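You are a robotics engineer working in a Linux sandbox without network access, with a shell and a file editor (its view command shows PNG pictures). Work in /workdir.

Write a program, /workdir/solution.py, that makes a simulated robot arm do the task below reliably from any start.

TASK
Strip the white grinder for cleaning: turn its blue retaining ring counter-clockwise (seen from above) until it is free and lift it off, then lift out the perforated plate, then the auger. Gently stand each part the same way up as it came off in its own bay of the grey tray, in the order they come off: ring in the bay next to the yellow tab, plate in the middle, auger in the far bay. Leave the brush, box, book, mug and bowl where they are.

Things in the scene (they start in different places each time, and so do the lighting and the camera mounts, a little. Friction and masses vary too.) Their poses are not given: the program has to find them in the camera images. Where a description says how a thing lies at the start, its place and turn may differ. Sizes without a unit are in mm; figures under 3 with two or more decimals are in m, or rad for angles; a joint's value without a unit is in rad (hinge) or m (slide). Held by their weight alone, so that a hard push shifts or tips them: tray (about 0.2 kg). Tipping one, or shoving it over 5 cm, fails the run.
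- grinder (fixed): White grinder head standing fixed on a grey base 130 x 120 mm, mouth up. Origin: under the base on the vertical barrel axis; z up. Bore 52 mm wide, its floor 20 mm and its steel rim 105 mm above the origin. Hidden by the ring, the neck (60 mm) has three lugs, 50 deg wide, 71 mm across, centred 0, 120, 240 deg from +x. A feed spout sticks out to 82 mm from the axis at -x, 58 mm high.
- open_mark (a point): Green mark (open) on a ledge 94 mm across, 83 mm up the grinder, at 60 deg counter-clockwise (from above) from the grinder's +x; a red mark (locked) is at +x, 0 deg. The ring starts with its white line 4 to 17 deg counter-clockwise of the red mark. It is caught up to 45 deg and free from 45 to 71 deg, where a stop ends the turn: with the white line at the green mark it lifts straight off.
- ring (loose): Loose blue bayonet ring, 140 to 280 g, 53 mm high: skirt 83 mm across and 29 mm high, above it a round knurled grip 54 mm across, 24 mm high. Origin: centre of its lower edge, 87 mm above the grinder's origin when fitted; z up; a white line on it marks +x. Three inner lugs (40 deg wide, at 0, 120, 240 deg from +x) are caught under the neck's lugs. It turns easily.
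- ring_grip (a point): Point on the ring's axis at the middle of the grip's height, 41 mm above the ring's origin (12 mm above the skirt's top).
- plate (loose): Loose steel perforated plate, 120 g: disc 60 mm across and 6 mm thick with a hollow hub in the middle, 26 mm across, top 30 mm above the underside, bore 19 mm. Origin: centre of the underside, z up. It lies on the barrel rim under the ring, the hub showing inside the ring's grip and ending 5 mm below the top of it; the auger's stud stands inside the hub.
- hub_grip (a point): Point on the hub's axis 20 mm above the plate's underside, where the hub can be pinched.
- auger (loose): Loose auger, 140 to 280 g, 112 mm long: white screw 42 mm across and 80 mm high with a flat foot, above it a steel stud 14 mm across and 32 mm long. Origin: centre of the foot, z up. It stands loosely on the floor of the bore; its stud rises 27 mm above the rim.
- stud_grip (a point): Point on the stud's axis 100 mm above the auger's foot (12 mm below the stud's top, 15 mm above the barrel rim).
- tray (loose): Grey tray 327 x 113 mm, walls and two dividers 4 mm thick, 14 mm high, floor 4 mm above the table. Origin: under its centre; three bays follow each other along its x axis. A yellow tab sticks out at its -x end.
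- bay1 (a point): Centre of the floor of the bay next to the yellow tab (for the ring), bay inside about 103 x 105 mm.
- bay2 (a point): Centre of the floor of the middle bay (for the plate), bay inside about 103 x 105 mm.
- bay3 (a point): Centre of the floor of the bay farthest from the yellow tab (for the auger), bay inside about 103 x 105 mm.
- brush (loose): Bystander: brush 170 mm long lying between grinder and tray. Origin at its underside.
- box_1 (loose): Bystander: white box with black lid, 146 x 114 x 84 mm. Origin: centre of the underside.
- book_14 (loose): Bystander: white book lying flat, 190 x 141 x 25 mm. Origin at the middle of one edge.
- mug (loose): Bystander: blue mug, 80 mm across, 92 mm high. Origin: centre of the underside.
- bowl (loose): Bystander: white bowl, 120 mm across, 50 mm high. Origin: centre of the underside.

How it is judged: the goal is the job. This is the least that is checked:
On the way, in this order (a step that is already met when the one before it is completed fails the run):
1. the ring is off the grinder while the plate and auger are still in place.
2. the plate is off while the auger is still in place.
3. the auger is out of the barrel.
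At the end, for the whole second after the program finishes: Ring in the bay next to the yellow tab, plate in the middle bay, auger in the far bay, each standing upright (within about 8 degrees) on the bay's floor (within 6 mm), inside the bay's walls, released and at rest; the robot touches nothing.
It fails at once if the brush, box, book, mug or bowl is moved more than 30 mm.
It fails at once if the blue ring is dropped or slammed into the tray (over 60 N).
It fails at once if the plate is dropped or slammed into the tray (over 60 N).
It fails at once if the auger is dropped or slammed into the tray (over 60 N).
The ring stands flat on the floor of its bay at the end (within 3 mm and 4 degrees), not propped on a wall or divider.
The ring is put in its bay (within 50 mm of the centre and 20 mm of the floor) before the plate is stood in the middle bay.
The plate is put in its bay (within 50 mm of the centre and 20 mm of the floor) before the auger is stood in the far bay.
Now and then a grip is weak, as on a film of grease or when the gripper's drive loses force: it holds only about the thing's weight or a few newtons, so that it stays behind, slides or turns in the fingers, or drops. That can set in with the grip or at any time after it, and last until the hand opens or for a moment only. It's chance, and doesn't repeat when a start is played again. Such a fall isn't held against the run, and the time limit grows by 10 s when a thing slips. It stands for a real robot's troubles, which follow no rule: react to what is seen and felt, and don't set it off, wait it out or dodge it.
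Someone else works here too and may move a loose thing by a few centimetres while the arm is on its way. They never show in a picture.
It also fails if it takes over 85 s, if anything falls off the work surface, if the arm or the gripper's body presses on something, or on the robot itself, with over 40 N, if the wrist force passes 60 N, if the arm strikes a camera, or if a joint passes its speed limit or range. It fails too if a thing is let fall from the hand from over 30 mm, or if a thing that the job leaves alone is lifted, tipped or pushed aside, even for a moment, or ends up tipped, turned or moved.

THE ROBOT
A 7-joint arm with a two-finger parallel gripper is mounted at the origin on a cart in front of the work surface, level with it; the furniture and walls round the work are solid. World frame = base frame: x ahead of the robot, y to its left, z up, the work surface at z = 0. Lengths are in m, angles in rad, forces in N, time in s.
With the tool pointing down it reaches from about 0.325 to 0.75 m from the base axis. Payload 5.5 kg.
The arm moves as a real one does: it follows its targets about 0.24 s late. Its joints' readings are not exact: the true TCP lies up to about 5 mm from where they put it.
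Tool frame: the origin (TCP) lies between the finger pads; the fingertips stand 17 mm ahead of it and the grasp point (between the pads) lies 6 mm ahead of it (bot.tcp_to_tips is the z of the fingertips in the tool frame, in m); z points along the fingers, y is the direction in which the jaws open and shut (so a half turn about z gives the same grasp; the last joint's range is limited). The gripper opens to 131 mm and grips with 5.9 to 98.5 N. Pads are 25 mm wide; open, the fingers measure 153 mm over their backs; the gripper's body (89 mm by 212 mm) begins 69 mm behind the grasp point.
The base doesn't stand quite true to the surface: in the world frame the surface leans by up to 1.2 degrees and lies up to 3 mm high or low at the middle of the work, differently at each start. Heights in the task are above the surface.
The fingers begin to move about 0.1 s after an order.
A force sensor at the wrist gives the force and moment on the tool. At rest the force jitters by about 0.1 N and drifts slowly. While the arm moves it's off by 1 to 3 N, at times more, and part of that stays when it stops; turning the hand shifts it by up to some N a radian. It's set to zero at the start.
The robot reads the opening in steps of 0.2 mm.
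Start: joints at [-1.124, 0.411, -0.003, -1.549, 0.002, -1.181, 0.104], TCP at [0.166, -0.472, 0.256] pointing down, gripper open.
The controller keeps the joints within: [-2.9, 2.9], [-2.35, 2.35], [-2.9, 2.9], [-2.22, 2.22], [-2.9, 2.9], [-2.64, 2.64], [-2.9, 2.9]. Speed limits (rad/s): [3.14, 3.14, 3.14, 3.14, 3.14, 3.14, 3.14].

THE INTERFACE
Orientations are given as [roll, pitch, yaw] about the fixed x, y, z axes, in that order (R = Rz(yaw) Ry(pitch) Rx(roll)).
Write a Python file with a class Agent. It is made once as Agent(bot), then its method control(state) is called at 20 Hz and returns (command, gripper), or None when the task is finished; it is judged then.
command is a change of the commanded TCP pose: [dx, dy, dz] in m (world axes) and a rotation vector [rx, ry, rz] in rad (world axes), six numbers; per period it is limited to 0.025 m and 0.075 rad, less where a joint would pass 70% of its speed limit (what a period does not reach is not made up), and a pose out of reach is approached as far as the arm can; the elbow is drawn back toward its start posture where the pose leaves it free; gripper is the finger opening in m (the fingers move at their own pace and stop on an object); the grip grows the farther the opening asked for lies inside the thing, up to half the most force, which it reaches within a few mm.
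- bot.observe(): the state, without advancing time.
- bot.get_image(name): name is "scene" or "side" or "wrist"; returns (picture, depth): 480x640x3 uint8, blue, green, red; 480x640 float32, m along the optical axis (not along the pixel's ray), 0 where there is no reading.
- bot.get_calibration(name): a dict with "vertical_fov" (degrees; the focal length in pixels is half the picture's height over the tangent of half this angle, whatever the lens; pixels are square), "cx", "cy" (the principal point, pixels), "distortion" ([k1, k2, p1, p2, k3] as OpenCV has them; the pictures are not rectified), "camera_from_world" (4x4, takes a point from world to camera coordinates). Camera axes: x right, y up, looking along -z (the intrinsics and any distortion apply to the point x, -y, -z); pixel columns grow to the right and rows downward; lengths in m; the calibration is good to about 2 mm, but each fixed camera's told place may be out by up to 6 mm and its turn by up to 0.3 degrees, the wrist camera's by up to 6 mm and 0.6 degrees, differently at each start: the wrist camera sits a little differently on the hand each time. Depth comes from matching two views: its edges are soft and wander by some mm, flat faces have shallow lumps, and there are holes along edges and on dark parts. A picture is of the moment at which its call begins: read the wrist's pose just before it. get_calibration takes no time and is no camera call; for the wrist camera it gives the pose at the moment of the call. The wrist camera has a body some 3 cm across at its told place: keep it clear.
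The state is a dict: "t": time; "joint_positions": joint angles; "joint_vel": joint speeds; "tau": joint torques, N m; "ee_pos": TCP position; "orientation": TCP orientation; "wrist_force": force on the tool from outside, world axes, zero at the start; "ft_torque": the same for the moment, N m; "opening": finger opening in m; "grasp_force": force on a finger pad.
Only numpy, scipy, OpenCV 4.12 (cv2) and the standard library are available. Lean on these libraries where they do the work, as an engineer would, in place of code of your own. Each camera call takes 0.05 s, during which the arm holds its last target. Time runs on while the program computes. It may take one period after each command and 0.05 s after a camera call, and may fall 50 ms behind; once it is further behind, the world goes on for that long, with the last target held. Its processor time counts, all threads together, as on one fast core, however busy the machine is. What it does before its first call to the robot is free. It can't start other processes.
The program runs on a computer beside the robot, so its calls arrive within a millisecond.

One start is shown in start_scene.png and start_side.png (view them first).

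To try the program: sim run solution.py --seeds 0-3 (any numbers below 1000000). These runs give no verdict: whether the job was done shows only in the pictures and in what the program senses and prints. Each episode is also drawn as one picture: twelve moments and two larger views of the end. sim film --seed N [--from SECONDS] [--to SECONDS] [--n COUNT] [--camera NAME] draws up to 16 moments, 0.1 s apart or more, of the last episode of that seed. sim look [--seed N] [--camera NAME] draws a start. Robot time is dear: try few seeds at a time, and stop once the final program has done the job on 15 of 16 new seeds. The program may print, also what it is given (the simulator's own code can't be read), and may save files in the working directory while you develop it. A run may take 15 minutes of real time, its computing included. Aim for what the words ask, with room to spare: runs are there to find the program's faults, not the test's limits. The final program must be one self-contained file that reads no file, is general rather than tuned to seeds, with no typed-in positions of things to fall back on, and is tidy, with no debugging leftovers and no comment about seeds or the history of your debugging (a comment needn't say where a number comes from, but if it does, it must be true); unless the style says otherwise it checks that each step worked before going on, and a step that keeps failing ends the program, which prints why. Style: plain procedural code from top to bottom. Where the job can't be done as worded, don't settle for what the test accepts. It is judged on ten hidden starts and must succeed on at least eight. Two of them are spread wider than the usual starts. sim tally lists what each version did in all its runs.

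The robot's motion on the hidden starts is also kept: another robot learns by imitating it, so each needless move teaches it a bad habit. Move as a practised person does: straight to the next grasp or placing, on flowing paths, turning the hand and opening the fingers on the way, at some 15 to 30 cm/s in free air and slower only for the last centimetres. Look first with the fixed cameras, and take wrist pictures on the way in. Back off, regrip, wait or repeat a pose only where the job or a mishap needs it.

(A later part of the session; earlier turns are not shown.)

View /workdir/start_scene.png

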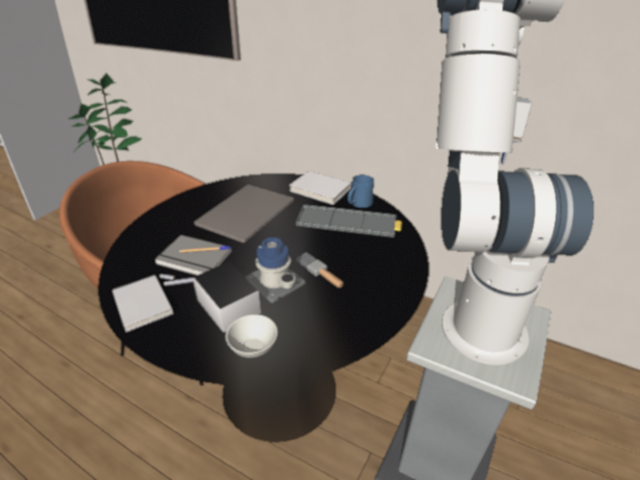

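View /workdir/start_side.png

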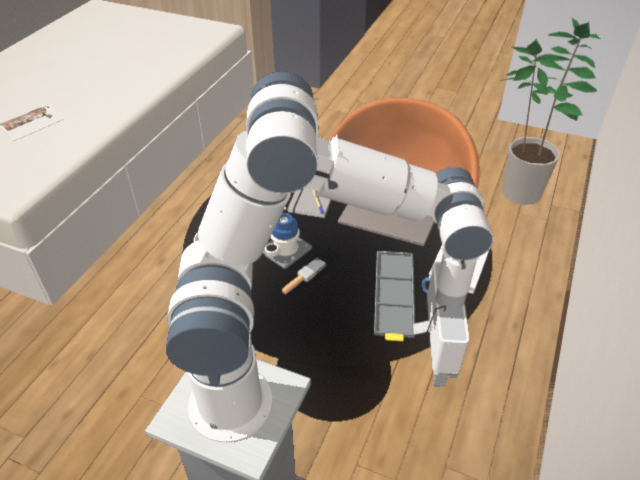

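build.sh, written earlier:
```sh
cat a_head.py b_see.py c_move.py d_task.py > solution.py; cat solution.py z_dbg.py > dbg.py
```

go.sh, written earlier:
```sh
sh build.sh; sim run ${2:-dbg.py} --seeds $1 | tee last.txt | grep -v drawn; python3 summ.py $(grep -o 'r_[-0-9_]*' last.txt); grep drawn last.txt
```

```bash
cd /workdir; python3 - <<'E'
import pickle,numpy as np,itertools,glob
from scipy.optimize import least_squares
from scipy.spatial.transform import Rotation as R
S=[s for n in('r_621_65','r_488_159') for s in pickle.load(open(f'data/{n}.pkl','rb'))['steps'][::25]]
def fk(q,p,sg):
    M=np.eye(3); x=np.zeros(3)
    for i,(a,l) in enumerate(zip(q,[p[0],p[1],0,p[2],0,p[3],0])):
        M=M@R.from_rotvec(np.array([0,0,a] if i%2==0 else [0,a*sg[i//2],0])).as_matrix(); x=x+M@[0,p[4+i] if i<6 else 0,l]
    return x
for sg in ((1,-1,-1),(1,-1,1),(1,1,1),(1,1,-1)):
    r=least_squares(lambda p:np.r_[np.concatenate([fk(s['q'],p,sg)-s['pose'][:3] for s in S]),.01*p[4:]],[.3,.4,.4,.3]+[0]*6)
    print(sg,r.x.round(3),r.fun.std())
Q=np.array([s['q'] for f in glob.glob('data/r_*.pkl') for s in pickle.load(open(f,'rb'))['steps']]); print(Q.min(0).round(2),Q.max(0).round(2))
E
```

```text
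(1, -1, -1) [ 0.352  0.435  0.347  0.368  0.058  0.058 -0.044 -0.044 -0.04  -0.04 ] 0.0020737599759207263
(1, -1, 1) [-0.01   0.429  0.348  0.003  0.051  0.051 -0.062 -0.062 -0.014 -0.014] 0.008050543842887328
(1, 1, 1) [-0.603  1.254 -0.216  0.403  0.036  0.036 -0.347 -0.347  0.297  0.297] 0.060855375610801954
(1, 1, -1) [-0.428  0.893  0.003 -0.163  0.152  0.152 -0.472 -0.472  0.308  0.308] 0.060169116838403966
[-1.12  0.08 -0.1  -2.05 -0.31 -1.52 -2.39] [ 0.61  0.9   0.48 -0.84  0.26 -0.52  0.65]
```

```bash
cd /workdir; python3 - <<'E'
s=open('a_head.py').read()
s=s.replace("0.335, 0.78, 2.7","0.335, 0.75, 2.7").replace("TIPS, PAD_TOP, PAD_HALF_WIDTH = 0.017, -0.0315, 0.0125\n","TIPS, PAD_TOP, PAD_HALF_WIDTH = 0.017, -0.0315, 0.0125\nHAND_LENGTH = 0.368    # from the wrist joint to the TCP\n")
open('a_head.py','w').write(s)
s=open('c_move.py').read()
a=s.index("def yaw_for_tray")
s=s[:a]+'''def yaw_for_tray(robot, tray, bay):
    """The nearer of the two reachable yaws that keep the long gripper body in line with the tray."""
    pitch, yaw = planned(robot)[4:]
    bearing = np.arctan2(bay[1], bay[0])
    yaws = bearing + wrap(tray.yaw + np.array([1, -1]) * np.pi / 2 - bearing)
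    wrist_reach = np.hypot(*(bay[:2, None] + HAND_LENGTH * np.sin(pitch) * heading(yaws)))
    strain = np.maximum(wrist_reach - OUTER_REACH + 0.03, 0) + (abs(yaws - bearing) > WRIST_RANGE - 0.2)
    return yaws[np.argmin(abs(yaws - yaw) + 200 * strain)]

'''
open('c_move.py','w').write(s)
s=open('d_task.py').read()
s=s.replace("yaw_for_tray(robot, world.tray)","yaw_for_tray(robot, world.tray, bay)")
open('d_task.py','w').write(s)
s=open('z_dbg.py').read()
s=s.replace("'plan_regrip',","")
open('z_dbg.py','w').write(s)
E
sh build.sh; (cat dbg.py; echo "FAULTS=[('auger','carry_to_bay',.06,.25)]"; cat inj.py) > injA.py; sh go.sh 4 injA.py
```

```text
seed 4: ran (30.58 s, 0.98 s of it while the program computed)
  peaks (forces smoothed over 0.04 s; joint_speed as a share of its limit): {'wrist_N': 23.59, 'joint_speed': 0.35}
  printed:
    ring: stands in its bay at 9.6 s
    plate: stands in its bay at 16.1 s
    inject auger carry_to_bay 20.18
    auger: it slipped out of the fingers
    auger: its stud can't be reached here, moving it into the open
    auger: it is not between the fingers
    auger: its stud can't be reached here, moving it into the open
    Stopped: there is no room for the hand round the fallen auger
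    log r_621_65 t 29.01
1 run
r_621_65 reac@0.4:3 clos@4.3:1 unlo@4.6:25 lift@5.9:5 carr@6.4:5 let_@9.1:22 open@9.4:4 stan@9.5:1 reac@9.7:2 clos@12.0:3 lift@12.4:4 carr@12.7:4 let_@15.7:11 open@15.9:10 stan@16.0:1 reac@16.2:3 clos@18.5:1 lift@18.9:6 carr@19.6:3 open@20.7:3 look@20.9:3 grip@23.5:2 clos@26.5:1 look@27.0:3
   angles [[-15, 20], [-17, 19], [-18, 18], [-19, 18], [-20, 18], [17, 18]]
   tray 536,-104,-16(0.48) None 540,-105,-14(0.34) 537,-106,-14(0.54) 537,-106,-14(0.57) 538,-104,-14(0.49) 538,-104,-14(0.38) None 539,-107,-14(0.33) 537,-108,-14(0.55) 537,-106,-14(0.56) 537,-106,-14(0.48) None 539,-109,-14(0.36) 536,-110,-14(0.61) 539,-109,-14(0.43) 539,-109,-14(0.42) 539,-109,-14(0.42) 540,-111,-14(0.40) 540,-111,-14(0.39)
   hand [-1.6, -1.6, -1.7, -1.6, -1.6, -1.6, -1.4, -1.7, -1.5, -1.5, -1.7, -4.5, 0.8]
   tops 618,65,140.2 620,65,140.3 621,66,140.2 622,66,140.2 623,66,140.2 429,-77,55.8 621,67,134.8 621,66,135.1 536,-108,33.6 620,67,132.1 621,67,132.2 None None None None None None
seed 4 drawn, picture: /workdir/pics/film_27_4.png
```

```bash
cd /workdir; python3 show.py r_621_65 21 30 0 | grep -v 'find_top\|stands\|find_tray'; python3 show.py r_621_65 26.2 27.2; sim film --seed 4 --from 23 --to 28 --n 8 --camera wrist; sim film --seed 4 --from 23 --to 28 --n 4 --camera scene
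```

```text
21.48    #28 find_stray (664, array([ 0.7234, -0.0116,  0.0321], dtype=float32))
21.48    #28 fit_part (array([ 0.732 , -0.0816,  0.0214]), array([ 0.0977, -0.9952,  0.0117]))
22.68    #29 find_stray (684, array([ 0.7273, -0.0021,  0.0322], dtype=float32))
22.68    #29 fit_part (array([0.7198, 0.0563, 0.0212]), array([-0.1074,  0.9942, -0.0027]))
22.94    #30 find_stray (689, array([ 0.7276, -0.0025,  0.0322], dtype=float32))
22.94    #30 fit_part (array([0.7224, 0.0573, 0.0327]), array([-0.0919,  0.9786, -0.1842]))
23.21    #31 find_stray (687, array([ 0.7275, -0.0027,  0.0323], dtype=float32))
23.21    #31 fit_part (array([0.7237, 0.057 , 0.0324]), array([-0.0622,  0.9802, -0.1881]))
23.42    #32 find_open_spot (array([0.4335, 0.0939, 0.0212]), array([ 0.3335, -0.9428,  0.    ]))
28.72    #33 find_stray (678, array([ 0.727 , -0.0032,  0.0324], dtype=float32))
28.72    #33 fit_part (array([0.72  , 0.0563, 0.0212]), array([-0.0951,  0.9955, -0.0035]))
29.01    #34 find_stray (657, array([ 0.7273, -0.003 ,  0.0325], dtype=float32))
29.01    #34 fit_part (array([0.7203, 0.0565, 0.0212]), array([-0.0901,  0.9959, -0.0033]))
29.16    #35 find_open_spot (array([0.4335, 0.0939, 0.0212]), array([ 0.3335, -0.9428,  0.    ]))
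[ 0.0006 -0.0034  0.0024 -0.001  -0.0057 -0.0003]
26.22 grip_at p 728.3  -25.0   52.9  93.6 e   0.6   -0.6   -0.5 F   0.4    0.3   -0.2 Tz 0.01 o 72.1 sq  0
26.27 grip_at p 728.4  -25.0   52.5  93.6 e   0.5   -0.5   -0.1 F   0.6    0.1   -0.1 Tz 0.02 o 72.1 sq  0
26.32 grip_at p 728.4  -24.9   52.2  93.5 e   0.5   -0.6    0.1 F   0.5    0.3   -0.1 Tz 0.02 o 72.1 sq  0
26.37 grip_at p 728.4  -24.9   52.0  93.5 e   0.6   -0.7    0.4 F   0.3    0.5   -0.2 Tz 0.01 o 72.1 sq  0
26.42 grip_at p 728.3  -24.9   51.8  93.5 e   0.7   -0.7    0.6 F   0.4    0.3   -0.0 Tz 0.01 o 72.1 sq  0
26.47 close_o p 728.1  -24.9   51.6  93.6 e   0.8   -0.7    0.8 F   0.3    0.4   -0.1 Tz 0.01 o 72.1 sq  0
26.52 close_o p 728.0  -25.0   51.4  93.6 e   1.0   -0.6    0.9 F   0.1    0.2   -0.1 Tz 0.01 o 72.1 sq  0
26.57 close_o p 727.8  -25.0   51.2  93.6 e   1.2   -0.6    1.1 F   0.3    0.3    0.0 Tz 0.01 o 67.0 sq  0
26.62 close_o p 727.6  -25.0   51.1  93.6 e   1.3   -0.6    1.3 F   0.4    0.4    0.2 Tz 0.01 o 57.5 sq  0
26.67 close_o p 727.4  -25.1   50.9  93.7 e   1.5   -0.5    1.4 F   0.5    0.5   -0.1 Tz 0.00 o 46.6 sq  0
26.72 close_o p 727.3  -25.1   50.8  93.7 e   1.6   -0.5    1.6 F   0.8    0.4    0.4 Tz 0.02 o 38.4 sq  0
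26.77 close_o p 727.5  -25.1   50.9  93.7 e   1.4   -0.5    1.4 F   1.0    0.4    0.8 Tz 0.03 o 35.5 sq  1
26.82 close_o p 727.8  -25.1   51.2  93.7 e   1.1   -0.5    1.2 F   0.8    0.4    0.5 Tz 0.03 o 34.5 sq  0
26.87 close_o p 727.9  -25.1   51.2  93.7 e   1.0   -0.5    1.2 F   0.5    0.5    0.1 Tz 0.02 o 34.2 sq  1
26.92 close_o p 728.0  -25.1   51.2  93.6 e   1.0   -0.5    1.2 F   0.3    0.4    0.0 Tz 0.02 o 34.2 sq  1
26.97 look_fo p 728.1  -25.1   51.2  93.6 e   0.9   -0.5    1.3 F   0.2    0.4   -0.2 Tz 0.00 o 34.0 sq  1
27.02 look_fo p 728.1  -25.1   51.2  93.6 e   0.8   -0.5    2.4 F   0.1    0.4   -0.1 Tz 0.01 o 34.0 sq  1
27.07 look_fo p 728.3  -25.1   51.3  93.6 e   0.6   -0.5    5.1 F   0.3    0.7    0.1 Tz 0.02 o 38.9 sq  0
27.12 look_fo p 728.5  -25.0   51.6  93.6 e   0.4   -0.6    9.9 F   0.1    0.7   -0.1 Tz 0.01 o 42.2 sq  0
27.17 look_fo p 728.9  -24.8   51.9  93.7 e   0.1   -0.7   16.7 F   0.3    0.9   -0.0 Tz 0.02 o 43.4 sq  0
[ 0.0006 -0.0034  0.0024 -0.001  -0.0057 -0.0003]
picture: /workdir/pics/part_0_4.png
picture: /workdir/pics/part_1_4.png
```

View /workdir/pics/part_0_4.png

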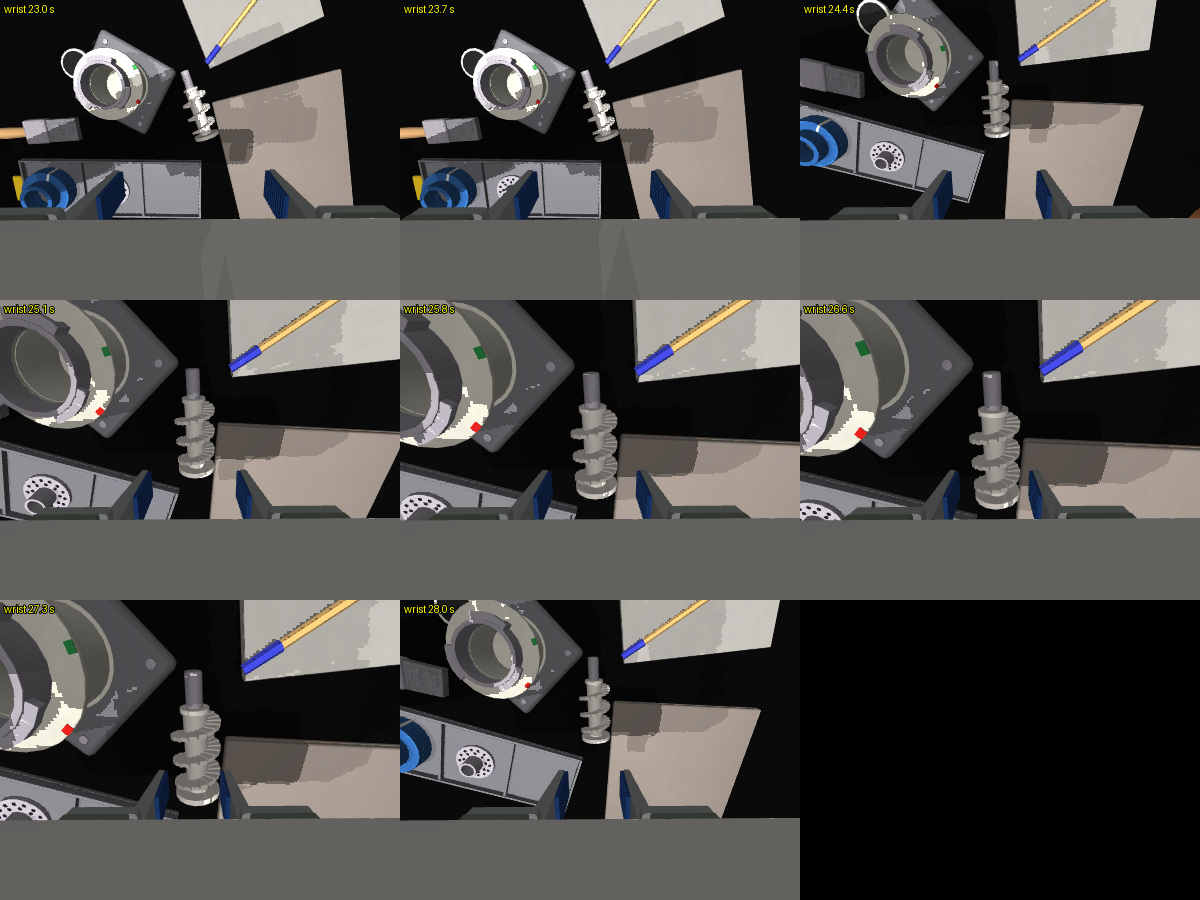

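```bash
cd /workdir; for f in data/r_621_65.*; do cp $f data/k2.${f##*.}; done; for f in keep/r_621_65.*; do cp $f data/k1.${f##*.}; done; python3 - <<'E'
s=open('b_see.py').read()
a=s.index("def fit_part"); b=s.index("    def refine(")
s=s[:a]+'''def fit_part(part, heap, eye):
    """Centre of the top face and axis of the part that best explains a heap seen from eye, or None."""
    points = heap[np.linspace(0, len(heap) - 1, 300).astype(int)].astype(float)
    sight = (heap.mean(0) - eye) / np.linalg.norm(heap.mean(0) - eye)
    core = Record(**{**vars(part), "radius": AUGER_CORE})

    def misfit(guess):
        length = np.linalg.norm(guess[3:])
        top, axis = guess[:3], guess[3:] / length
        error = distance_to_part(points, part, top, axis)
        if part is AUGER:
            # Its points may lie on a flight, between core and outline, but hardly behind its axis.
            inner = distance_to_part(points, core, top, axis)
            on_flight = np.maximum(np.minimum(-error, inner), 0)
            behind = np.maximum((points - top) @ (sight - (sight @ axis) * axis), 0) * (1 - (sight @ axis) ** 2)
            error = np.maximum(error, 0) - np.minimum(inner, 0) + 0.2 * on_flight + 0.3 * behind
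        return np.r_[error, 0.01 * (length - 1)]

'''+s[b:]
s=s.replace('''    centre, fits = heap.mean(0), []
''','''    fits = []
''').replace('''            fits.append(refine(np.r_[centre + axis * np.percentile((heap - centre) @ axis, 95), axis], 10))
''','''            centre = heap.mean(0) + sight * np.sin(lean) * part.radius / 2
            fits.append(refine(np.r_[centre + axis * np.percentile((heap - centre) @ axis, 98), axis], 12))
''')
open('b_see.py','w').write(s)
s=open('d_task.py').read()
s=s.replace("fit_part(part, heap)","fit_part(part, heap, view.eye)")
a=s.index('    """Take the lying auger by its screw'); b=s.index("    if not (yield from grip_at(robot, screw")
s=s[:a]+'''    """Take the lying auger from above, by its screw or stud, and lay it where it can be stood up."""
    screw = Record(**{**vars(AUGER), "width": 2 * AUGER.radius})
    new_top, new_axis = find_open_spot(scene, obstacles, world.grinder.z, top[:2])
    vertical = np.array([0, 0, 1])
    up = (vertical - axis[2] * axis) / np.sqrt(1 - axis[2] ** 2)
    toward, new_toward = np.arctan2(axis[1], axis[0]), np.arctan2(new_axis[1], new_axis[0])
    flips = sorted((0, np.pi), key=lambda flip: abs(wrap(toward + flip - robot.pose[5])))
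    for (held, down), flip in product(((screw, 0.065), (screw, 0.09), (AUGER, 0.014)), flips):
        grip = leaning_pose(top - down * axis + 0.006 * up, up, toward + flip)
        place = leaning_pose(new_top - down * new_axis + 0.006 * vertical, vertical, new_toward + flip)
        if hand_fits(obstacles, grip, held.width) and hand_fits(obstacles, place, held.width):
            break
    else:
        raise GiveUp("there is no room for the hand round the fallen auger")

'''+s[b:].replace("(robot, screw","(robot, held")
open('d_task.py','w').write(s)
s=open('a_head.py').read()
s=s.replace("from types","from itertools import product\nfrom types")
open('a_head.py','w').write(s)
s=open('t6.py').read()
s=s[:s.index("    if f:")].replace("part,h)\n","part,h,w.eye)\n")
open('t6.py','w').write(s)
E
sh build.sh; sed -i 's/fit_part,part,h)/fit_part,part,h,w.eye)/' t5.py; python3 t5.py | grep auger;  python3 t6.py k1 2 27 28 29 30 31 32; python3 t6.py k2 2 28 29 30 31 33 34; python3 t6.py k1 0 11 12
```

```text
[find_stray 15ms] [fit_part 199ms] auger [0.5962 0.2098 0.124 ] 1508 (array([0.5964, 0.2072, 0.1243]), array([0.0055, 0.0133, 0.9999])) True
[find_stray 7ms] [fit_part 140ms] auger [ 0.6261 -0.2287  0.1233] 1511 (array([ 0.6265, -0.2307,  0.1235]), array([-0.0078,  0.0184,  0.9998])) True
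[find_stray 17ms] [fit_part 205ms] auger [ 0.659  -0.1331  0.1271] 1421 (array([ 0.6596, -0.1163,  0.0159]), array([ 0.045 ,  0.3002, -0.9528])) True
[find_stray 10ms] [fit_part 204ms] auger [0.5971 0.1329 0.1165] 1599 (array([0.5956, 0.1307, 0.1167]), array([-0.0131,  0.0118,  0.9998])) True
[fit_part 206ms] 27 (774, array([ 0.686 , -0.0356,  0.0309], dtype=float32)) (array([0.6854, 0.0243, 0.0206]), array([-0.005 ,  1.    ,  0.0004])) [0.0059 0.0102 0.0111]
[fit_part 198ms] 28 (732, array([ 0.6893, -0.0364,  0.0313], dtype=float32)) (array([0.6872, 0.0241, 0.0209]), array([ 0.0032,  1.    , -0.0011])) [0.0045 0.0103 0.0112]
[fit_part 211ms] 29 (714, array([ 0.6896, -0.0379,  0.0314], dtype=float32)) (array([0.6879, 0.0241, 0.0205]), array([ 0.01  ,  0.9999, -0.0092])) [0.0044 0.0103 0.0112]
[fit_part 210ms] 30 (740, array([ 0.6892, -0.0365,  0.0313], dtype=float32)) (array([0.6868, 0.0238, 0.0208]), array([-0.0014,  1.    , -0.0031])) [0.0048 0.0101 0.0111]
[fit_part 203ms] 31 (728, array([ 0.6894, -0.0366,  0.0311], dtype=float32)) (array([0.6867, 0.0239, 0.0207]), array([ 0.0009,  1.    , -0.006 ])) [0.0044 0.0102 0.0111]
[fit_part 206ms] 32 (714, array([ 0.6896, -0.0382,  0.0313], dtype=float32)) (array([0.6875, 0.024 , 0.0206]), array([ 0.0082,  1.    , -0.0056])) [0.0048 0.0102 0.011 ]
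[fit_part 163ms] 28 (664, array([ 0.7234, -0.0116,  0.0321], dtype=float32)) (array([ 0.732 , -0.0816,  0.0214]), array([ 0.0983, -0.9951,  0.012 ])) [0.0078 0.0104 0.0111]
[fit_part 151ms] 29 (684, array([ 0.7273, -0.0021,  0.0322], dtype=float32)) (array([0.7198, 0.0563, 0.0212]), array([-0.1077,  0.9942, -0.0027])) [0.0041 0.01   0.011 ]
[fit_part 146ms] 30 (689, array([ 0.7276, -0.0025,  0.0322], dtype=float32)) (array([0.7199, 0.0563, 0.0212]), array([-0.1043,  0.9945, -0.0022])) [0.004  0.0101 0.011 ]
[fit_part 161ms] 31 (687, array([ 0.7275, -0.0027,  0.0323], dtype=float32)) (array([0.7198, 0.056 , 0.0212]), array([-0.1089,  0.9941, -0.0034])) [0.004  0.0101 0.0112]
[fit_part 146ms] 33 (678, array([ 0.727 , -0.0032,  0.0324], dtype=float32)) (array([0.72  , 0.0563, 0.0212]), array([-0.0951,  0.9955, -0.0034])) [0.0039 0.0099 0.011 ]
[fit_part 143ms] 34 (657, array([ 0.7273, -0.003 ,  0.0325], dtype=float32)) (array([0.7203, 0.0565, 0.0212]), array([-0.0901,  0.9959, -0.0033])) [0.0035 0.0099 0.0109]
[fit_part 179ms] 11 (1215, array([ 0.4547, -0.0595,  0.0484], dtype=float32)) (array([ 0.4463, -0.0697,  0.0627]), array([-0.1414, -0.1167,  0.983 ])) [0.0006 0.001  0.0015]
[fit_part 175ms] 12 (1188, array([ 0.455 , -0.0597,  0.0483], dtype=float32)) (array([ 0.4464, -0.0696,  0.0627]), array([-0.1394, -0.1169,  0.9833])) [0.0006 0.001  0.0014]
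```

```bash
cd /workdir; python3 - <<'E'
s=open('b_see.py').read()
a=s.index("    best = min((refine"); b=s.index("    top, axis = best.x")
s=s[:a]+'''    fits = [fit for fit in fits if part is not AUGER or fit.x[5] > -0.4]    # it can't stand on its stud
    finals = [refine(fit.x, 40) for fit in sorted(fits, key=lambda fit: fit.cost)[:3]]
    best = min(finals, key=lambda fit: fit.cost, default=None)
    if best is None or np.percentile(abs(best.fun), 75) > 0.002:
        return None
'''+s[b:]
open('b_see.py','w').write(s)
E
sh build.sh; python3 t5.py | grep auger; (cat dbg.py; echo "FAULTS=[('auger','carry_to_bay',.06,.25)]"; cat inj.py) > injA.py; sh go.sh 4,10 injA.py | grep -v "tray\|tops"
```

```text
[find_stray 15ms] [fit_part 200ms] auger [0.5962 0.2098 0.124 ] 1508 (array([0.5964, 0.2072, 0.1243]), array([0.0055, 0.0133, 0.9999])) True
[find_stray 10ms] [fit_part 197ms] auger [ 0.6261 -0.2287  0.1233] 1511 (array([ 0.6265, -0.2307,  0.1235]), array([-0.0078,  0.0184,  0.9998])) True
[find_stray 18ms] [fit_part 201ms] auger [ 0.659  -0.1331  0.1271] 1421 (array([ 0.6578, -0.1357,  0.1273]), array([-0.0093,  0.0024,  1.    ])) True
[find_stray 11ms] [fit_part 208ms] auger [0.5971 0.1329 0.1165] 1599 (array([0.5956, 0.1307, 0.1167]), array([-0.0131,  0.0118,  0.9998])) True
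seed 4: ran (27.08 s, 0.48 s of it while the program computed)
  peaks (forces smoothed over 0.04 s; joint_speed as a share of its limit): {'wrist_N': 24.6, 'joint_speed': 0.35}
  printed:
    ring: stands in its bay at 9.7 s
    plate: stands in its bay at 16.3 s
    auger: it did not come up with the hand
    inject auger carry_to_bay 22.99
    auger: it slipped out of the fingers
    auger: its stud can't be reached here, moving it into the open
    Stopped: there is no room for the hand round the fallen auger
    log r_621_65 t 25.48
seed 10: ran (55.48 s, 0.63 s of it while the program computed)
  peaks (forces smoothed over 0.04 s; joint_speed as a share of its limit): {'wrist_N': 27.96, 'joint_speed': 0.56}
  printed:
    ring: stands in its bay at 12.4 s
    plate: stands in its bay at 20.5 s
    inject auger carry_to_bay 25.51
    auger: it slipped out of the fingers
    auger: its stud can't be reached here, moving it into the open
    auger: stands in its bay at 54.1 s
    log r_488_159 t 54.13
2 run
r_621_65 reac@0.3:3 clos@4.2:1 unlo@4.6:25 lift@5.9:5 carr@6.3:11 let_@9.1:27 open@9.4:3 stan@9.6:1 reac@9.8:2 clos@12.0:3 lift@12.4:4 carr@12.7:4 let_@15.8:15 open@16.1:13 stan@16.2:1 reac@16.4:3 clos@18.7:1 lift@19.1:4 open@19.6:1 look@19.8:1 reac@20.2:2 clos@21.3:2 lift@21.7:14 carr@22.4:7 open@23.5:2 look@23.7:3
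   angles [[-14, 21], [-17, 19], [-18, 18], [-19, 18], [-20, 18], [17, 18]]
   hand [-1.5, -1.5, -1.7, -1.6, -1.6, -1.6, -1.4, -1.7, -1.4, -1.9, -1.7, -4.1, 1.3]
r_488_159 reac@0.4:2 clos@4.2:3 unlo@4.6:30 lift@6.0:5 carr@6.5:7 let_@12.0:9 open@12.1:7 stan@12.3:0 reac@12.5:2 clos@15.8:8 lift@16.2:18 carr@16.5:4 let_@20.2:10 open@20.3:19 stan@20.4:17 reac@20.6:18 clos@23.9:4 lift@24.2:7 carr@24.9:4 open@26.0:2 look@26.2:2 grip@28.3:2 clos@32.6:1 lift@33.0:5 lay_@33.8:4 let_@38.1:23 open@38.5:14 look@38.6:2 grip@40.8:2 clos@47.1:1 lift@47.5:4 pick@48.4:3 carr@50.5:5 let_@53.2:2 open@53.3:2 stan@53.5:3
   angles [[-14, 28], [-16, 26], [-17, 26], [-19, 25], [-18, 26], [27, 26]]
   hand [-2.3, -2.3, -2.3, -2.2, -2.2, -2.2, -2.3, -2.2, -2.3, -2.2, -3.9, -4.1, -4.1, -3.7, -4.2]
seed 4 drawn, picture: /workdir/pics/film_29_4.png
seed 10 drawn, picture: /workdir/pics/film_29_10.png
```

View /workdir/pics/film_29_10.png

```bash
cd /workdir; python3 weak.py r_488_159 r_621_65; python3 show.py r_488_159 7.5 12.3 2; python3 show.py r_488_159 15.6 16.6; python3 show.py r_488_159 19.9 20.8; python3 show.py r_488_159 52 54 2; python3 show.py r_621_65 23 26 0; python3 t4.py r_621_65 33 34
```

View /workdir/m.png

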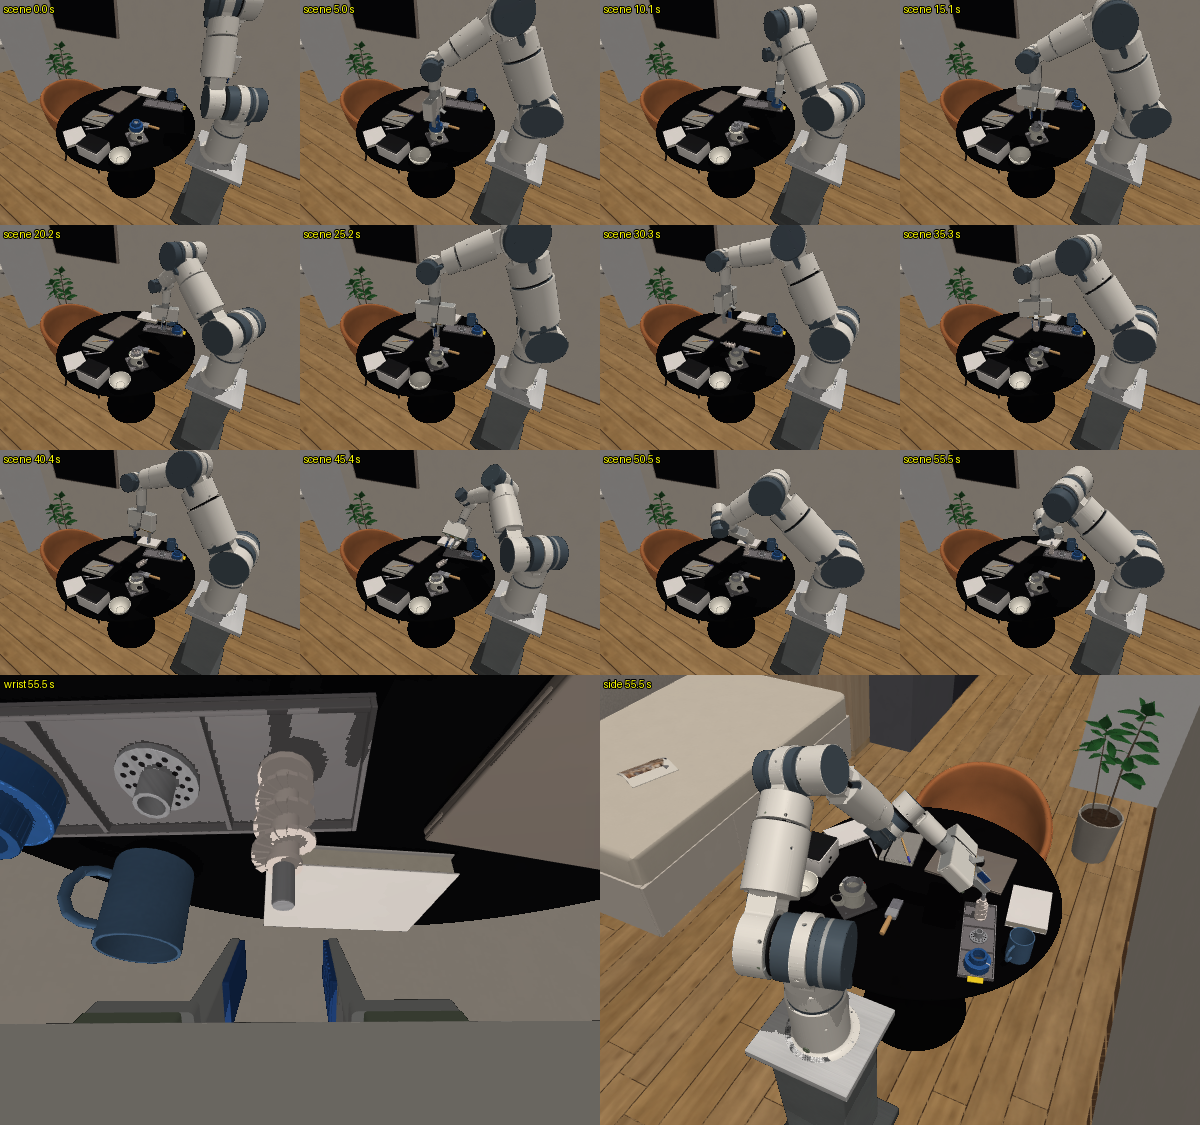

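```text
r_488_159
r_621_65 lift@19.2+1:16 lift@19.2+7:12
 7.56 carry_t p 456.9  -22.2  214.5  72.5 e -12.3  -59.1   -0.5 F  -0.3   -0.5   -2.1 Tz-0.01 o 52.7 sq 49
 7.66 carry_t p 452.6  -47.0  214.5  75.5 e -12.4  -58.9   -0.5 F   1.0   -1.2   -2.8 Tz 0.01 o 52.7 sq 49
 7.76 carry_t p 448.3  -71.8  214.8  78.5 e -12.4  -58.8   -0.8 F  -0.0   -0.9   -1.5 Tz-0.00 o 52.7 sq 49
 7.86 carry_t p 442.4  -96.4  215.2  81.5 e -10.9  -58.7   -1.2 F   0.2   -0.6   -1.9 Tz-0.00 o 52.7 sq 49
 7.96 carry_t p 438.2 -121.1  216.2  84.5 e -11.0  -58.7   -2.1 F  -0.3   -1.7   -1.9 Tz 0.01 o 52.7 sq 49
 8.01    #9 find_top_in_hand -0.002330154965542598
 8.01    #9 find_tray None
 8.11 carry_t p 432.8 -158.2  216.3  88.8 e -12.1  -58.5   -2.2 F  -0.8    0.3   -1.8 Tz 0.01 o 52.7 sq 49
 8.21 carry_t p 428.8 -179.4  216.1  91.7 e -12.4  -62.0   -2.0 F  -1.6    2.1   -2.2 Tz 0.00 o 52.7 sq 49
 8.31 carry_t p 424.2 -205.6  216.2  94.6 e -12.1  -60.3   -2.1 F  -0.7   -0.9   -0.4 Tz 0.00 o 52.7 sq 49
 8.36    #10 find_top_in_hand -0.00228813970140058
 8.36    #10 find_tray (array([ 0.5148, -0.2912]), 16.8, 0.37, 0.0038)
 8.46 carry_t p 415.8 -245.0  216.0  98.7 e  -8.7  -49.4   -2.1 F   0.2   -1.7   -2.9 Tz 0.00 o 52.7 sq 49
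 8.56 carry_t p 411.4 -266.0  215.8 101.2 e  -5.4  -35.3   -5.9 F  -0.6    0.3   -2.9 Tz 0.02 o 52.7 sq 49
 8.66 carry_t p 408.3 -284.3  214.8 102.7 e  -2.3  -17.9  -17.0 F  -0.9   -2.0   -1.2 Tz 0.00 o 52.7 sq 49
 8.66    #11 find_top_in_hand -0.002253322368050049
 8.66    #11 find_tray (array([ 0.5148, -0.2912]), 16.0, 0.52, 0.0035)
 8.81 carry_t p 407.5 -294.5  205.0 102.4 e  -1.2   -8.8  -36.0 F   0.1    0.2   -3.6 Tz 0.02 o 52.7 sq 49
 8.91 carry_t p 409.5 -302.5  193.2  99.0 e  -2.9   -1.6  -44.4 F  -0.7   -1.0   -2.1 Tz 0.01 o 52.7 sq 49
 9.01 carry_t p 408.5 -305.3  174.9  93.3 e  -1.7    0.5  -46.1 F  -0.8    0.7   -1.7 Tz 0.01 o 52.7 sq 49
 9.01    #12 find_top_in_hand -0.002242088434680264
 9.01    #12 find_tray (array([ 0.5148, -0.2912]), 16.0, 0.54, 0.0033)
 9.16 carry_t p 408.5 -305.9  145.9  84.5 e  -1.4   -0.1  -45.9 F   0.2    1.0   -2.2 Tz 0.00 o 52.7 sq 49
 9.26 carry_t p 410.1 -307.3  127.6  78.7 e  -2.8    0.6  -39.9 F   0.6   -2.1   -2.2 Tz 0.01 o 52.7 sq 49
 9.36 carry_t p 409.4 -307.1  108.1  71.8 e  -1.9   -0.3  -24.6 F  -0.3   -0.7   -3.2 Tz-0.00 o 52.7 sq 49
 9.36    #13 find_top_in_hand -0.0022384845652153513
 9.36    #13 find_tray (array([ 0.5148, -0.2912]), 16.0, 0.39, 0.0034)
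 9.51 carry_t p 405.9 -305.9   88.7  62.1 e   2.0   -2.7   -5.3 F  -0.9   -0.3   -3.9 Tz-0.00 o 52.7 sq 49
 9.61 carry_t p 406.0 -306.7   84.2  56.0 e   2.0   -2.6   -0.7 F  -0.2    0.2   -2.9 Tz 0.00 o 52.7 sq 49
 9.66    #14 find_top_in_hand -0.0021570055455444144
 9.66    #14 find_tray (array([ 0.5148, -0.2912]), 16.0, 0.34, 0.0035)
 9.76 carry_t p 407.4 -308.8   82.1  45.7 e   1.0   -1.6    1.4 F  -0.0   -0.7   -2.5 Tz-0.01 o 52.7 sq 49
 9.86 carry_t p 408.3 -310.1   81.6  39.8 e   0.3   -1.2    1.9 F  -0.7   -0.3   -2.2 Tz-0.00 o 52.7 sq 49
 9.96 carry_t p 408.6 -310.7   81.4  33.1 e   0.2   -1.3    1.9 F  -0.6   -0.3   -2.6 Tz 0.01 o 52.7 sq 49
10.01    #15 find_top_in_hand -0.0022660662397557645
10.01    #15 find_tray (array([ 0.5148, -0.2912]), 16.0, 0.28, 0.0036)
10.11 carry_t p 408.8 -311.9   81.3  22.7 e   0.3   -1.2    2.1 F  -1.0   -0.9   -2.5 Tz-0.01 o 52.7 sq 49
10.21 carry_t p 409.0 -312.5   81.2  16.9 e   0.3   -1.4    2.2 F  -0.4    0.1   -2.8 Tz 0.01 o 52.7 sq 49
10.31 carry_t p 409.4 -313.2   81.3  10.3 e   0.2   -1.4    2.1 F  -0.3   -0.6   -2.8 Tz 0.01 o 52.7 sq 49
10.36    #16 find_top_in_hand -0.0022467888507423555
10.36    #16 find_tray (array([ 0.5148, -0.2912]), 16.0, 0.29, 0.004)
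10.46 carry_t p 409.6 -314.4   81.2  -0.2 e   0.3   -1.4    2.2 F   0.8   -1.5   -3.2 Tz-0.01 o 52.7 sq 49
10.56 carry_t p 409.8 -314.9   81.2  -6.0 e   0.3   -1.5    2.1 F  -0.0   -1.1   -2.6 Tz 0.01 o 52.7 sq 49
10.66 carry_t p 410.1 -315.7   81.3 -12.6 e   0.2   -1.6    2.0 F   0.1   -0.7   -2.4 Tz 0.01 o 52.7 sq 49
10.66    #17 find_top_in_hand -0.002267158211119365
10.66    #17 find_tray (array([ 0.5148, -0.2912]), 16.0, 0.32, 0.0041)
10.81 carry_t p 410.3 -316.8   81.2 -22.4 e   0.3   -1.6    2.1 F  -0.1   -0.5   -1.8 Tz 0.00 o 52.7 sq 49
10.91 carry_t p 410.6 -317.4   81.2 -28.6 e   0.2   -1.7    2.2 F  -0.4    0.5   -2.9 Tz 0.01 o 52.7 sq 49
11.01 carry_t p 410.8 -318.2   81.3 -35.6 e   0.2   -1.6    1.9 F   0.0    0.7   -3.5 Tz-0.00 o 52.7 sq 49
11.01    #18 find_top_in_hand -0.0022437133422355034
11.01    #18 find_tray (array([ 0.5148, -0.2912]), 16.8, 0.37, 0.0042)
11.16 carry_t p 411.1 -319.3   81.1 -45.4 e   0.3   -1.7   -3.5 F  -0.2   -0.1   -2.3 Tz 0.01 o 52.7 sq 49
11.26 carry_t p 411.7 -320.2   79.9 -51.5 e  -0.1   -1.5   -7.2 F   0.4   -0.3   -2.4 Tz 0.01 o 52.7 sq 49
11.36 carry_t p 411.5 -320.4   76.3 -58.3 e   0.2   -1.7   -8.7 F  -0.5   -0.8   -2.1 Tz-0.01 o 52.7 sq 49
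11.46 carry_t p 410.7 -320.1   71.7 -64.4 e   1.0   -2.2   -8.0 F  -0.3    0.5   -2.9 Tz-0.00 o 52.7 sq 49
11.56 carry_t p 411.0 -320.8   67.3 -68.6 e   0.8   -1.5   -4.8 F  -0.6    0.5   -3.2 Tz-0.01 o 52.7 sq 49
11.66 carry_t p 412.6 -322.6   65.9 -71.1 e  -0.8    0.3   -4.3 F  -0.7    0.0   -2.7 Tz-0.01 o 52.7 sq 49
11.76 carry_t p 413.7 -322.9   63.3 -72.3 e  -1.9    0.6   -2.6 F   0.2   -0.2   -2.2 Tz-0.01 o 52.7 sq 49
11.86 carry_t p 410.7 -321.7   58.8 -72.9 e   1.1   -0.6    1.0 F  -0.8   -0.1   -2.6 Tz 0.01 o 52.7 sq 49
11.96 carry_t p 410.4 -322.3   58.2 -73.2 e   1.3    0.0    0.7 F  -0.0    2.0    6.6 Tz 0.03 o 52.7 sq 49
12.06 let_go  p 410.3 -322.7   58.2 -73.3 e   0.1    0.4    3.0 F   0.4    2.4    9.0 Tz 0.02 o 52.7 sq 49
12.16 open_fr p 410.1 -323.0   58.2 -73.4 e   0.4    0.6    2.0 F   1.4    0.3    2.7 Tz-0.02 o 52.7 sq 49
12.26 stand_i p 408.7 -322.8   57.9 -73.4 e   1.7    0.5    2.5 F  -0.1   -0.3   -0.0 Tz 0.01 o 67.3 sq  0
[-0.0002  0.0016  0.0018 -0.0034 -0.0014 -0.0057]
15.61 reach_f p 485.2  160.9  137.1 -73.0 e   1.4   -2.4   -2.8 F  -0.3   -0.4   -0.4 Tz 0.01 o 55.9 sq  0
15.66 reach_f p 485.3  160.7  135.4 -73.0 e   1.3   -2.1   -1.1 F  -0.2    0.1   -0.3 Tz 0.00 o 55.9 sq  0
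15.71 reach_f p 485.5  160.5  134.3 -73.0 e   1.1   -1.9   -0.1 F  -0.5   -0.2   -0.0 Tz-0.00 o 55.9 sq  0
15.76 reach_f p 485.7  160.3  133.8 -73.1 e   0.9   -1.7    0.5 F  -0.1   -0.3    0.1 Tz 0.01 o 55.9 sq  0
15.81 close_o p 485.9  160.2  133.4 -73.1 e   0.7   -1.6    0.9 F   0.1   -0.3   -0.2 Tz 0.01 o 55.9 sq  0
15.86 close_o p 485.9  160.0  132.9 -73.1 e   0.7   -1.4    1.4 F   0.2   -0.2   -0.2 Tz 0.01 o 55.9 sq  0
15.91 close_o p 485.8  159.9  132.4 -73.1 e   0.8   -1.3    1.8 F  -0.1   -0.5   -0.1 Tz 0.01 o 50.8 sq  0
15.96 close_o p 485.7  159.8  132.1 -73.1 e   0.9   -1.2    2.2 F  -0.2   -0.2    0.0 Tz 0.00 o 41.5 sq  0
16.01 close_o p 485.6  159.6  131.7 -73.1 e   1.0   -1.1    2.5 F  -0.2   -0.3    0.3 Tz 0.01 o 30.6 sq  0
16.06 close_o p 485.6  159.6  131.5 -73.1 e   0.9   -1.0    2.7 F  -1.3   -0.2    3.6 Tz-0.00 o 24.5 sq 49
16.11 close_o p 485.7  159.6  131.5 -73.1 e   0.8   -1.0    2.8 F  -1.8    0.3    8.0 Tz 0.01 o 24.5 sq 49
16.16 lift    p 485.8  159.5  131.5 -73.1 e   0.7   -1.0    3.1 F  -2.2    0.7   11.9 Tz 0.01 o 24.5 sq 49
16.21 lift    p 485.9  159.5  131.5 -73.1 e   0.6   -0.9    4.8 F  -2.8    0.8   16.2 Tz-0.01 o 24.5 sq 49
16.26 lift    p 486.1  159.5  131.5 -73.1 e   0.5   -0.9    9.0 F  -3.1    0.8   18.0 Tz 0.00 o 24.5 sq 49
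16.31 lift    p 486.1  159.5  131.5 -73.1 e   0.4   -0.9   15.8 F  -2.3    0.4   11.1 Tz 0.01 o 24.5 sq 49
16.36 lift    p 486.1  159.5  131.6 -73.2 e   0.4   -0.9   24.5 F   0.3   -0.4   -1.3 Tz-0.00 o 24.5 sq 49
16.41 lift    p 485.1  159.3  132.7 -73.2 e   1.5   -0.8   32.7 F   0.6    0.6   -2.6 Tz 0.00 o 24.5 sq 49
16.46 lift    p 482.7  158.5  135.9 -73.2 e   3.9    0.1   37.8 F   0.2   -0.1   -2.4 Tz 0.00 o 24.5 sq 49
16.51 carry_t p 481.7  158.0  141.6 -73.2 e   4.9    0.3   38.2 F  -1.4   -0.3   -2.6 Tz 0.00 o 24.5 sq 49
16.56 carry_t p 483.0  158.4  149.6 -73.2 e   3.6   -1.4   33.7 F   0.4    0.5   -1.0 Tz 0.01 o 24.5 sq 49
[-0.0002  0.0016  0.0018 -0.0034 -0.0014 -0.0057]
19.91 carry_t p 515.0 -292.6   34.2 -73.2 e   0.4   -0.5   -0.5 F  -0.1   -0.3   -1.3 Tz 0.00 o 24.5 sq 49
19.96 carry_t p 514.9 -292.6   33.7 -73.2 e   0.4   -0.5   -0.4 F  -0.4   -0.5   -1.0 Tz 0.01 o 24.5 sq 49
20.01 carry_t p 514.9 -292.5   33.1 -73.1 e   0.5   -0.6   -0.3 F  -0.5   -0.8   -1.2 Tz 0.02 o 24.5 sq 49
20.06 carry_t p 514.8 -292.5   32.6 -73.1 e   0.6   -0.6   -0.2 F  -0.4   -0.1   -1.2 Tz 0.00 o 24.5 sq 49
20.11 carry_t p 514.8 -292.5   32.2 -73.1 e   0.6   -0.6   -0.3 F  -0.4    1.3    4.1 Tz-0.02 o 24.5 sq 49
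20.16 let_go  p 514.9 -292.7   32.1 -73.0 e  -0.1    0.2    3.0 F  -0.8    1.2    5.5 Tz-0.02 o 24.5 sq 49
20.21 let_go  p 515.0 -292.9   32.1 -73.0 e  -0.3    0.4    3.0 F  -0.9    1.4    9.4 Tz-0.00 o 24.5 sq 49
20.26 open_fr p 515.1 -292.9   32.1 -73.0 e  -0.3    0.4    2.1 F  -0.5    1.8   12.1 Tz-0.01 o 24.5 sq 49
20.31 open_fr p 515.0 -292.9   32.1 -73.0 e  -0.3    0.4    2.1 F  -0.1    1.6   14.1 Tz-0.01 o 24.5 sq 49
20.36 open_fr p 514.3 -292.5   31.2 -73.0 e   0.5    0.0    2.9 F  -0.9    0.8   18.6 Tz-0.03 o 29.6 sq 11
20.41 stand_i p 513.6 -293.2   31.5 -73.1 e   1.1    0.7    2.8 F  -1.1    0.5    2.8 Tz 0.01 o 38.9 sq  1
20.46 stand_i p 513.2 -293.5   31.4 -73.0 e   1.6    1.0    4.1 F  -4.5   -1.6   15.3 Tz 0.01 o 49.0 sq  8
20.51 stand_i p 513.3 -293.5   31.4 -73.0 e   1.4    1.0    6.9 F  -3.1   -0.9   17.2 Tz 0.01 o 53.5 sq  9
20.51    #27 find_top [ 0.5259 -0.2916  0.0381]
20.51    #27 stands_in_bay True
20.61 reach_f p 513.2 -293.7   31.4 -73.0 e   1.6    1.1   19.1 F  -4.2   -0.6   17.8 Tz 0.03 o 55.6 sq  9
20.66 reach_f p 513.5 -293.5   31.5 -73.1 e   1.3    1.0   27.9 F  -1.6   -1.9    8.7 Tz-0.02 o 55.9 sq  5
20.71 reach_f p 512.7 -292.0   32.1 -73.0 e   2.1   -0.5   37.1 F   1.0   -0.4   -2.0 Tz 0.01 o 55.9 sq  0
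20.76 reach_f p 511.1 -290.3   35.4 -73.0 e   3.6   -2.2   43.8 F   0.6   -0.1   -3.5 Tz 0.01 o 55.9 sq  0
[-0.0002  0.0016  0.0018 -0.0034 -0.0014 -0.0057]
52.08 carry_t p 618.8 -257.7  119.9 104.9 e   0.7   -0.7   -4.7 F   0.3   -0.5   -2.2 Tz-0.02 o 13.1 sq 49
52.18 carry_t p 618.5 -257.8  118.5 105.0 e   1.0   -0.6   -4.2 F   0.6   -0.0   -1.5 Tz 0.00 o 13.1 sq 49
52.28 carry_t p 617.4 -257.9  116.8 104.9 e   2.1   -0.5   -3.4 F   0.5   -0.3   -1.7 Tz-0.02 o 13.1 sq 49
52.38 carry_t p 616.6 -258.0  115.3 104.8 e   3.0   -0.4   -2.8 F   0.3   -0.5   -2.0 Tz-0.01 o 13.1 sq 49
52.48 carry_t p 616.3 -258.1  114.2 104.8 e   3.3   -0.3   -2.6 F   0.1   -0.5   -2.4 Tz-0.04 o 13.1 sq 49
52.58 carry_t p 617.2 -257.9  113.7 104.7 e   2.3   -0.5   -3.0 F   0.2   -0.2   -1.9 Tz-0.00 o 13.1 sq 49
52.68 carry_t p 617.6 -257.8  112.9 104.7 e   2.0   -0.6   -3.1 F   0.2   -0.2   -2.0 Tz-0.01 o 13.1 sq 49
52.78 carry_t p 617.7 -257.8  112.1 104.7 e   1.8   -0.6   -3.2 F   0.1   -0.0   -2.0 Tz-0.01 o 13.1 sq 49
52.88 carry_t p 617.9 -257.8  111.2 104.7 e   1.7   -0.7   -2.8 F  -0.0   -0.4   -1.7 Tz-0.00 o 13.1 sq 49
52.98 carry_t p 617.9 -257.8  110.4 104.8 e   1.6   -0.7   -2.0 F   0.3   -0.3   -2.2 Tz-0.01 o 13.1 sq 49
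53.08 carry_t p 618.0 -258.0  110.3 104.7 e   1.6   -0.4   -1.9 F  -0.2    0.1    0.1 Tz-0.05 o 13.1 sq 49
53.18 carry_t p 618.0 -258.1  110.3 104.7 e   1.5   -0.4   -1.9 F  -0.3    0.3    1.1 Tz-0.08 o 13.1 sq 49
53.28 let_go  p 618.0 -258.1  110.3 104.7 e   0.0    0.0    3.0 F   0.0    0.0    1.6 Tz-0.06 o 13.1 sq 49
53.38 open_fr p 617.3 -257.5  110.4 104.9 e   0.8   -0.5    1.9 F  -0.2   -0.3   -2.0 Tz-0.03 o 13.1 sq 49
53.48 stand_i p 616.8 -257.7  111.6 104.9 e   1.2   -0.4    0.9 F   0.1    0.2    0.6 Tz-0.01 o 27.7 sq  0
53.58 stand_i p 616.3 -257.7  112.2 104.9 e   1.8   -0.4    6.4 F   0.0    0.0    0.3 Tz-0.00 o 41.8 sq  0
53.68 stand_i p 615.5 -257.5  112.5 105.1 e   2.5   -0.6   21.6 F  -0.4   -0.6   -0.8 Tz-0.04 o 43.7 sq  0
53.78 stand_i p 615.2 -258.1  119.2 105.2 e   2.8   -0.0   32.0 F   0.2    1.3   -1.9 Tz-0.01 o 44.0 sq  0
53.88 stand_i p 615.8 -259.7  136.0 104.9 e   2.3    1.6   23.9 F  -0.6   -1.3    0.8 Tz-0.06 o 44.0 sq  0
53.98 stand_i p 618.2 -257.0  149.7 104.7 e  -0.1   -1.0   11.2 F   0.5    0.3    0.8 Tz 0.02 o 44.0 sq  0
[-0.0002  0.0016  0.0018 -0.0034 -0.0014 -0.0057]
23.14    #31 find_top_in_hand 0.0012796417404104742
23.14    #31 find_tray (array([ 0.5387, -0.1088]), -13.6, 0.37, 0.0001)
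24.29    #32 find_tray (array([ 0.5362, -0.1103]), -14.4, 0.61, -0.0003)
24.29    #32 find_top None
24.29    #32 stands_in_bay False
24.29    #32 find_stray (656, array([ 0.7192, -0.0081,  0.0323], dtype=float32))
24.29    #32 fit_part (array([0.7487, 0.0607, 0.02  ]), array([ 0.3773,  0.926 , -0.0078]))
25.48    #33 find_tray (array([ 0.5387, -0.1088]), -14.4, 0.43, 0.0002)
25.48    #33 find_top None
25.48    #33 stands_in_bay False
25.48    #33 find_stray (711, array([0.7277, 0.0003, 0.0321], dtype=float32))
25.48    #33 fit_part (array([0.7481, 0.0577, 0.0214]), array([0.3564, 0.9343, 0.0037]))
25.65    #34 find_open_spot (array([0.4335, 0.0939, 0.0212]), array([ 0.3335, -0.9428,  0.    ]))
[ 0.0006 -0.0038  0.0033 -0.0021 -0.0071 -0.0012]
```

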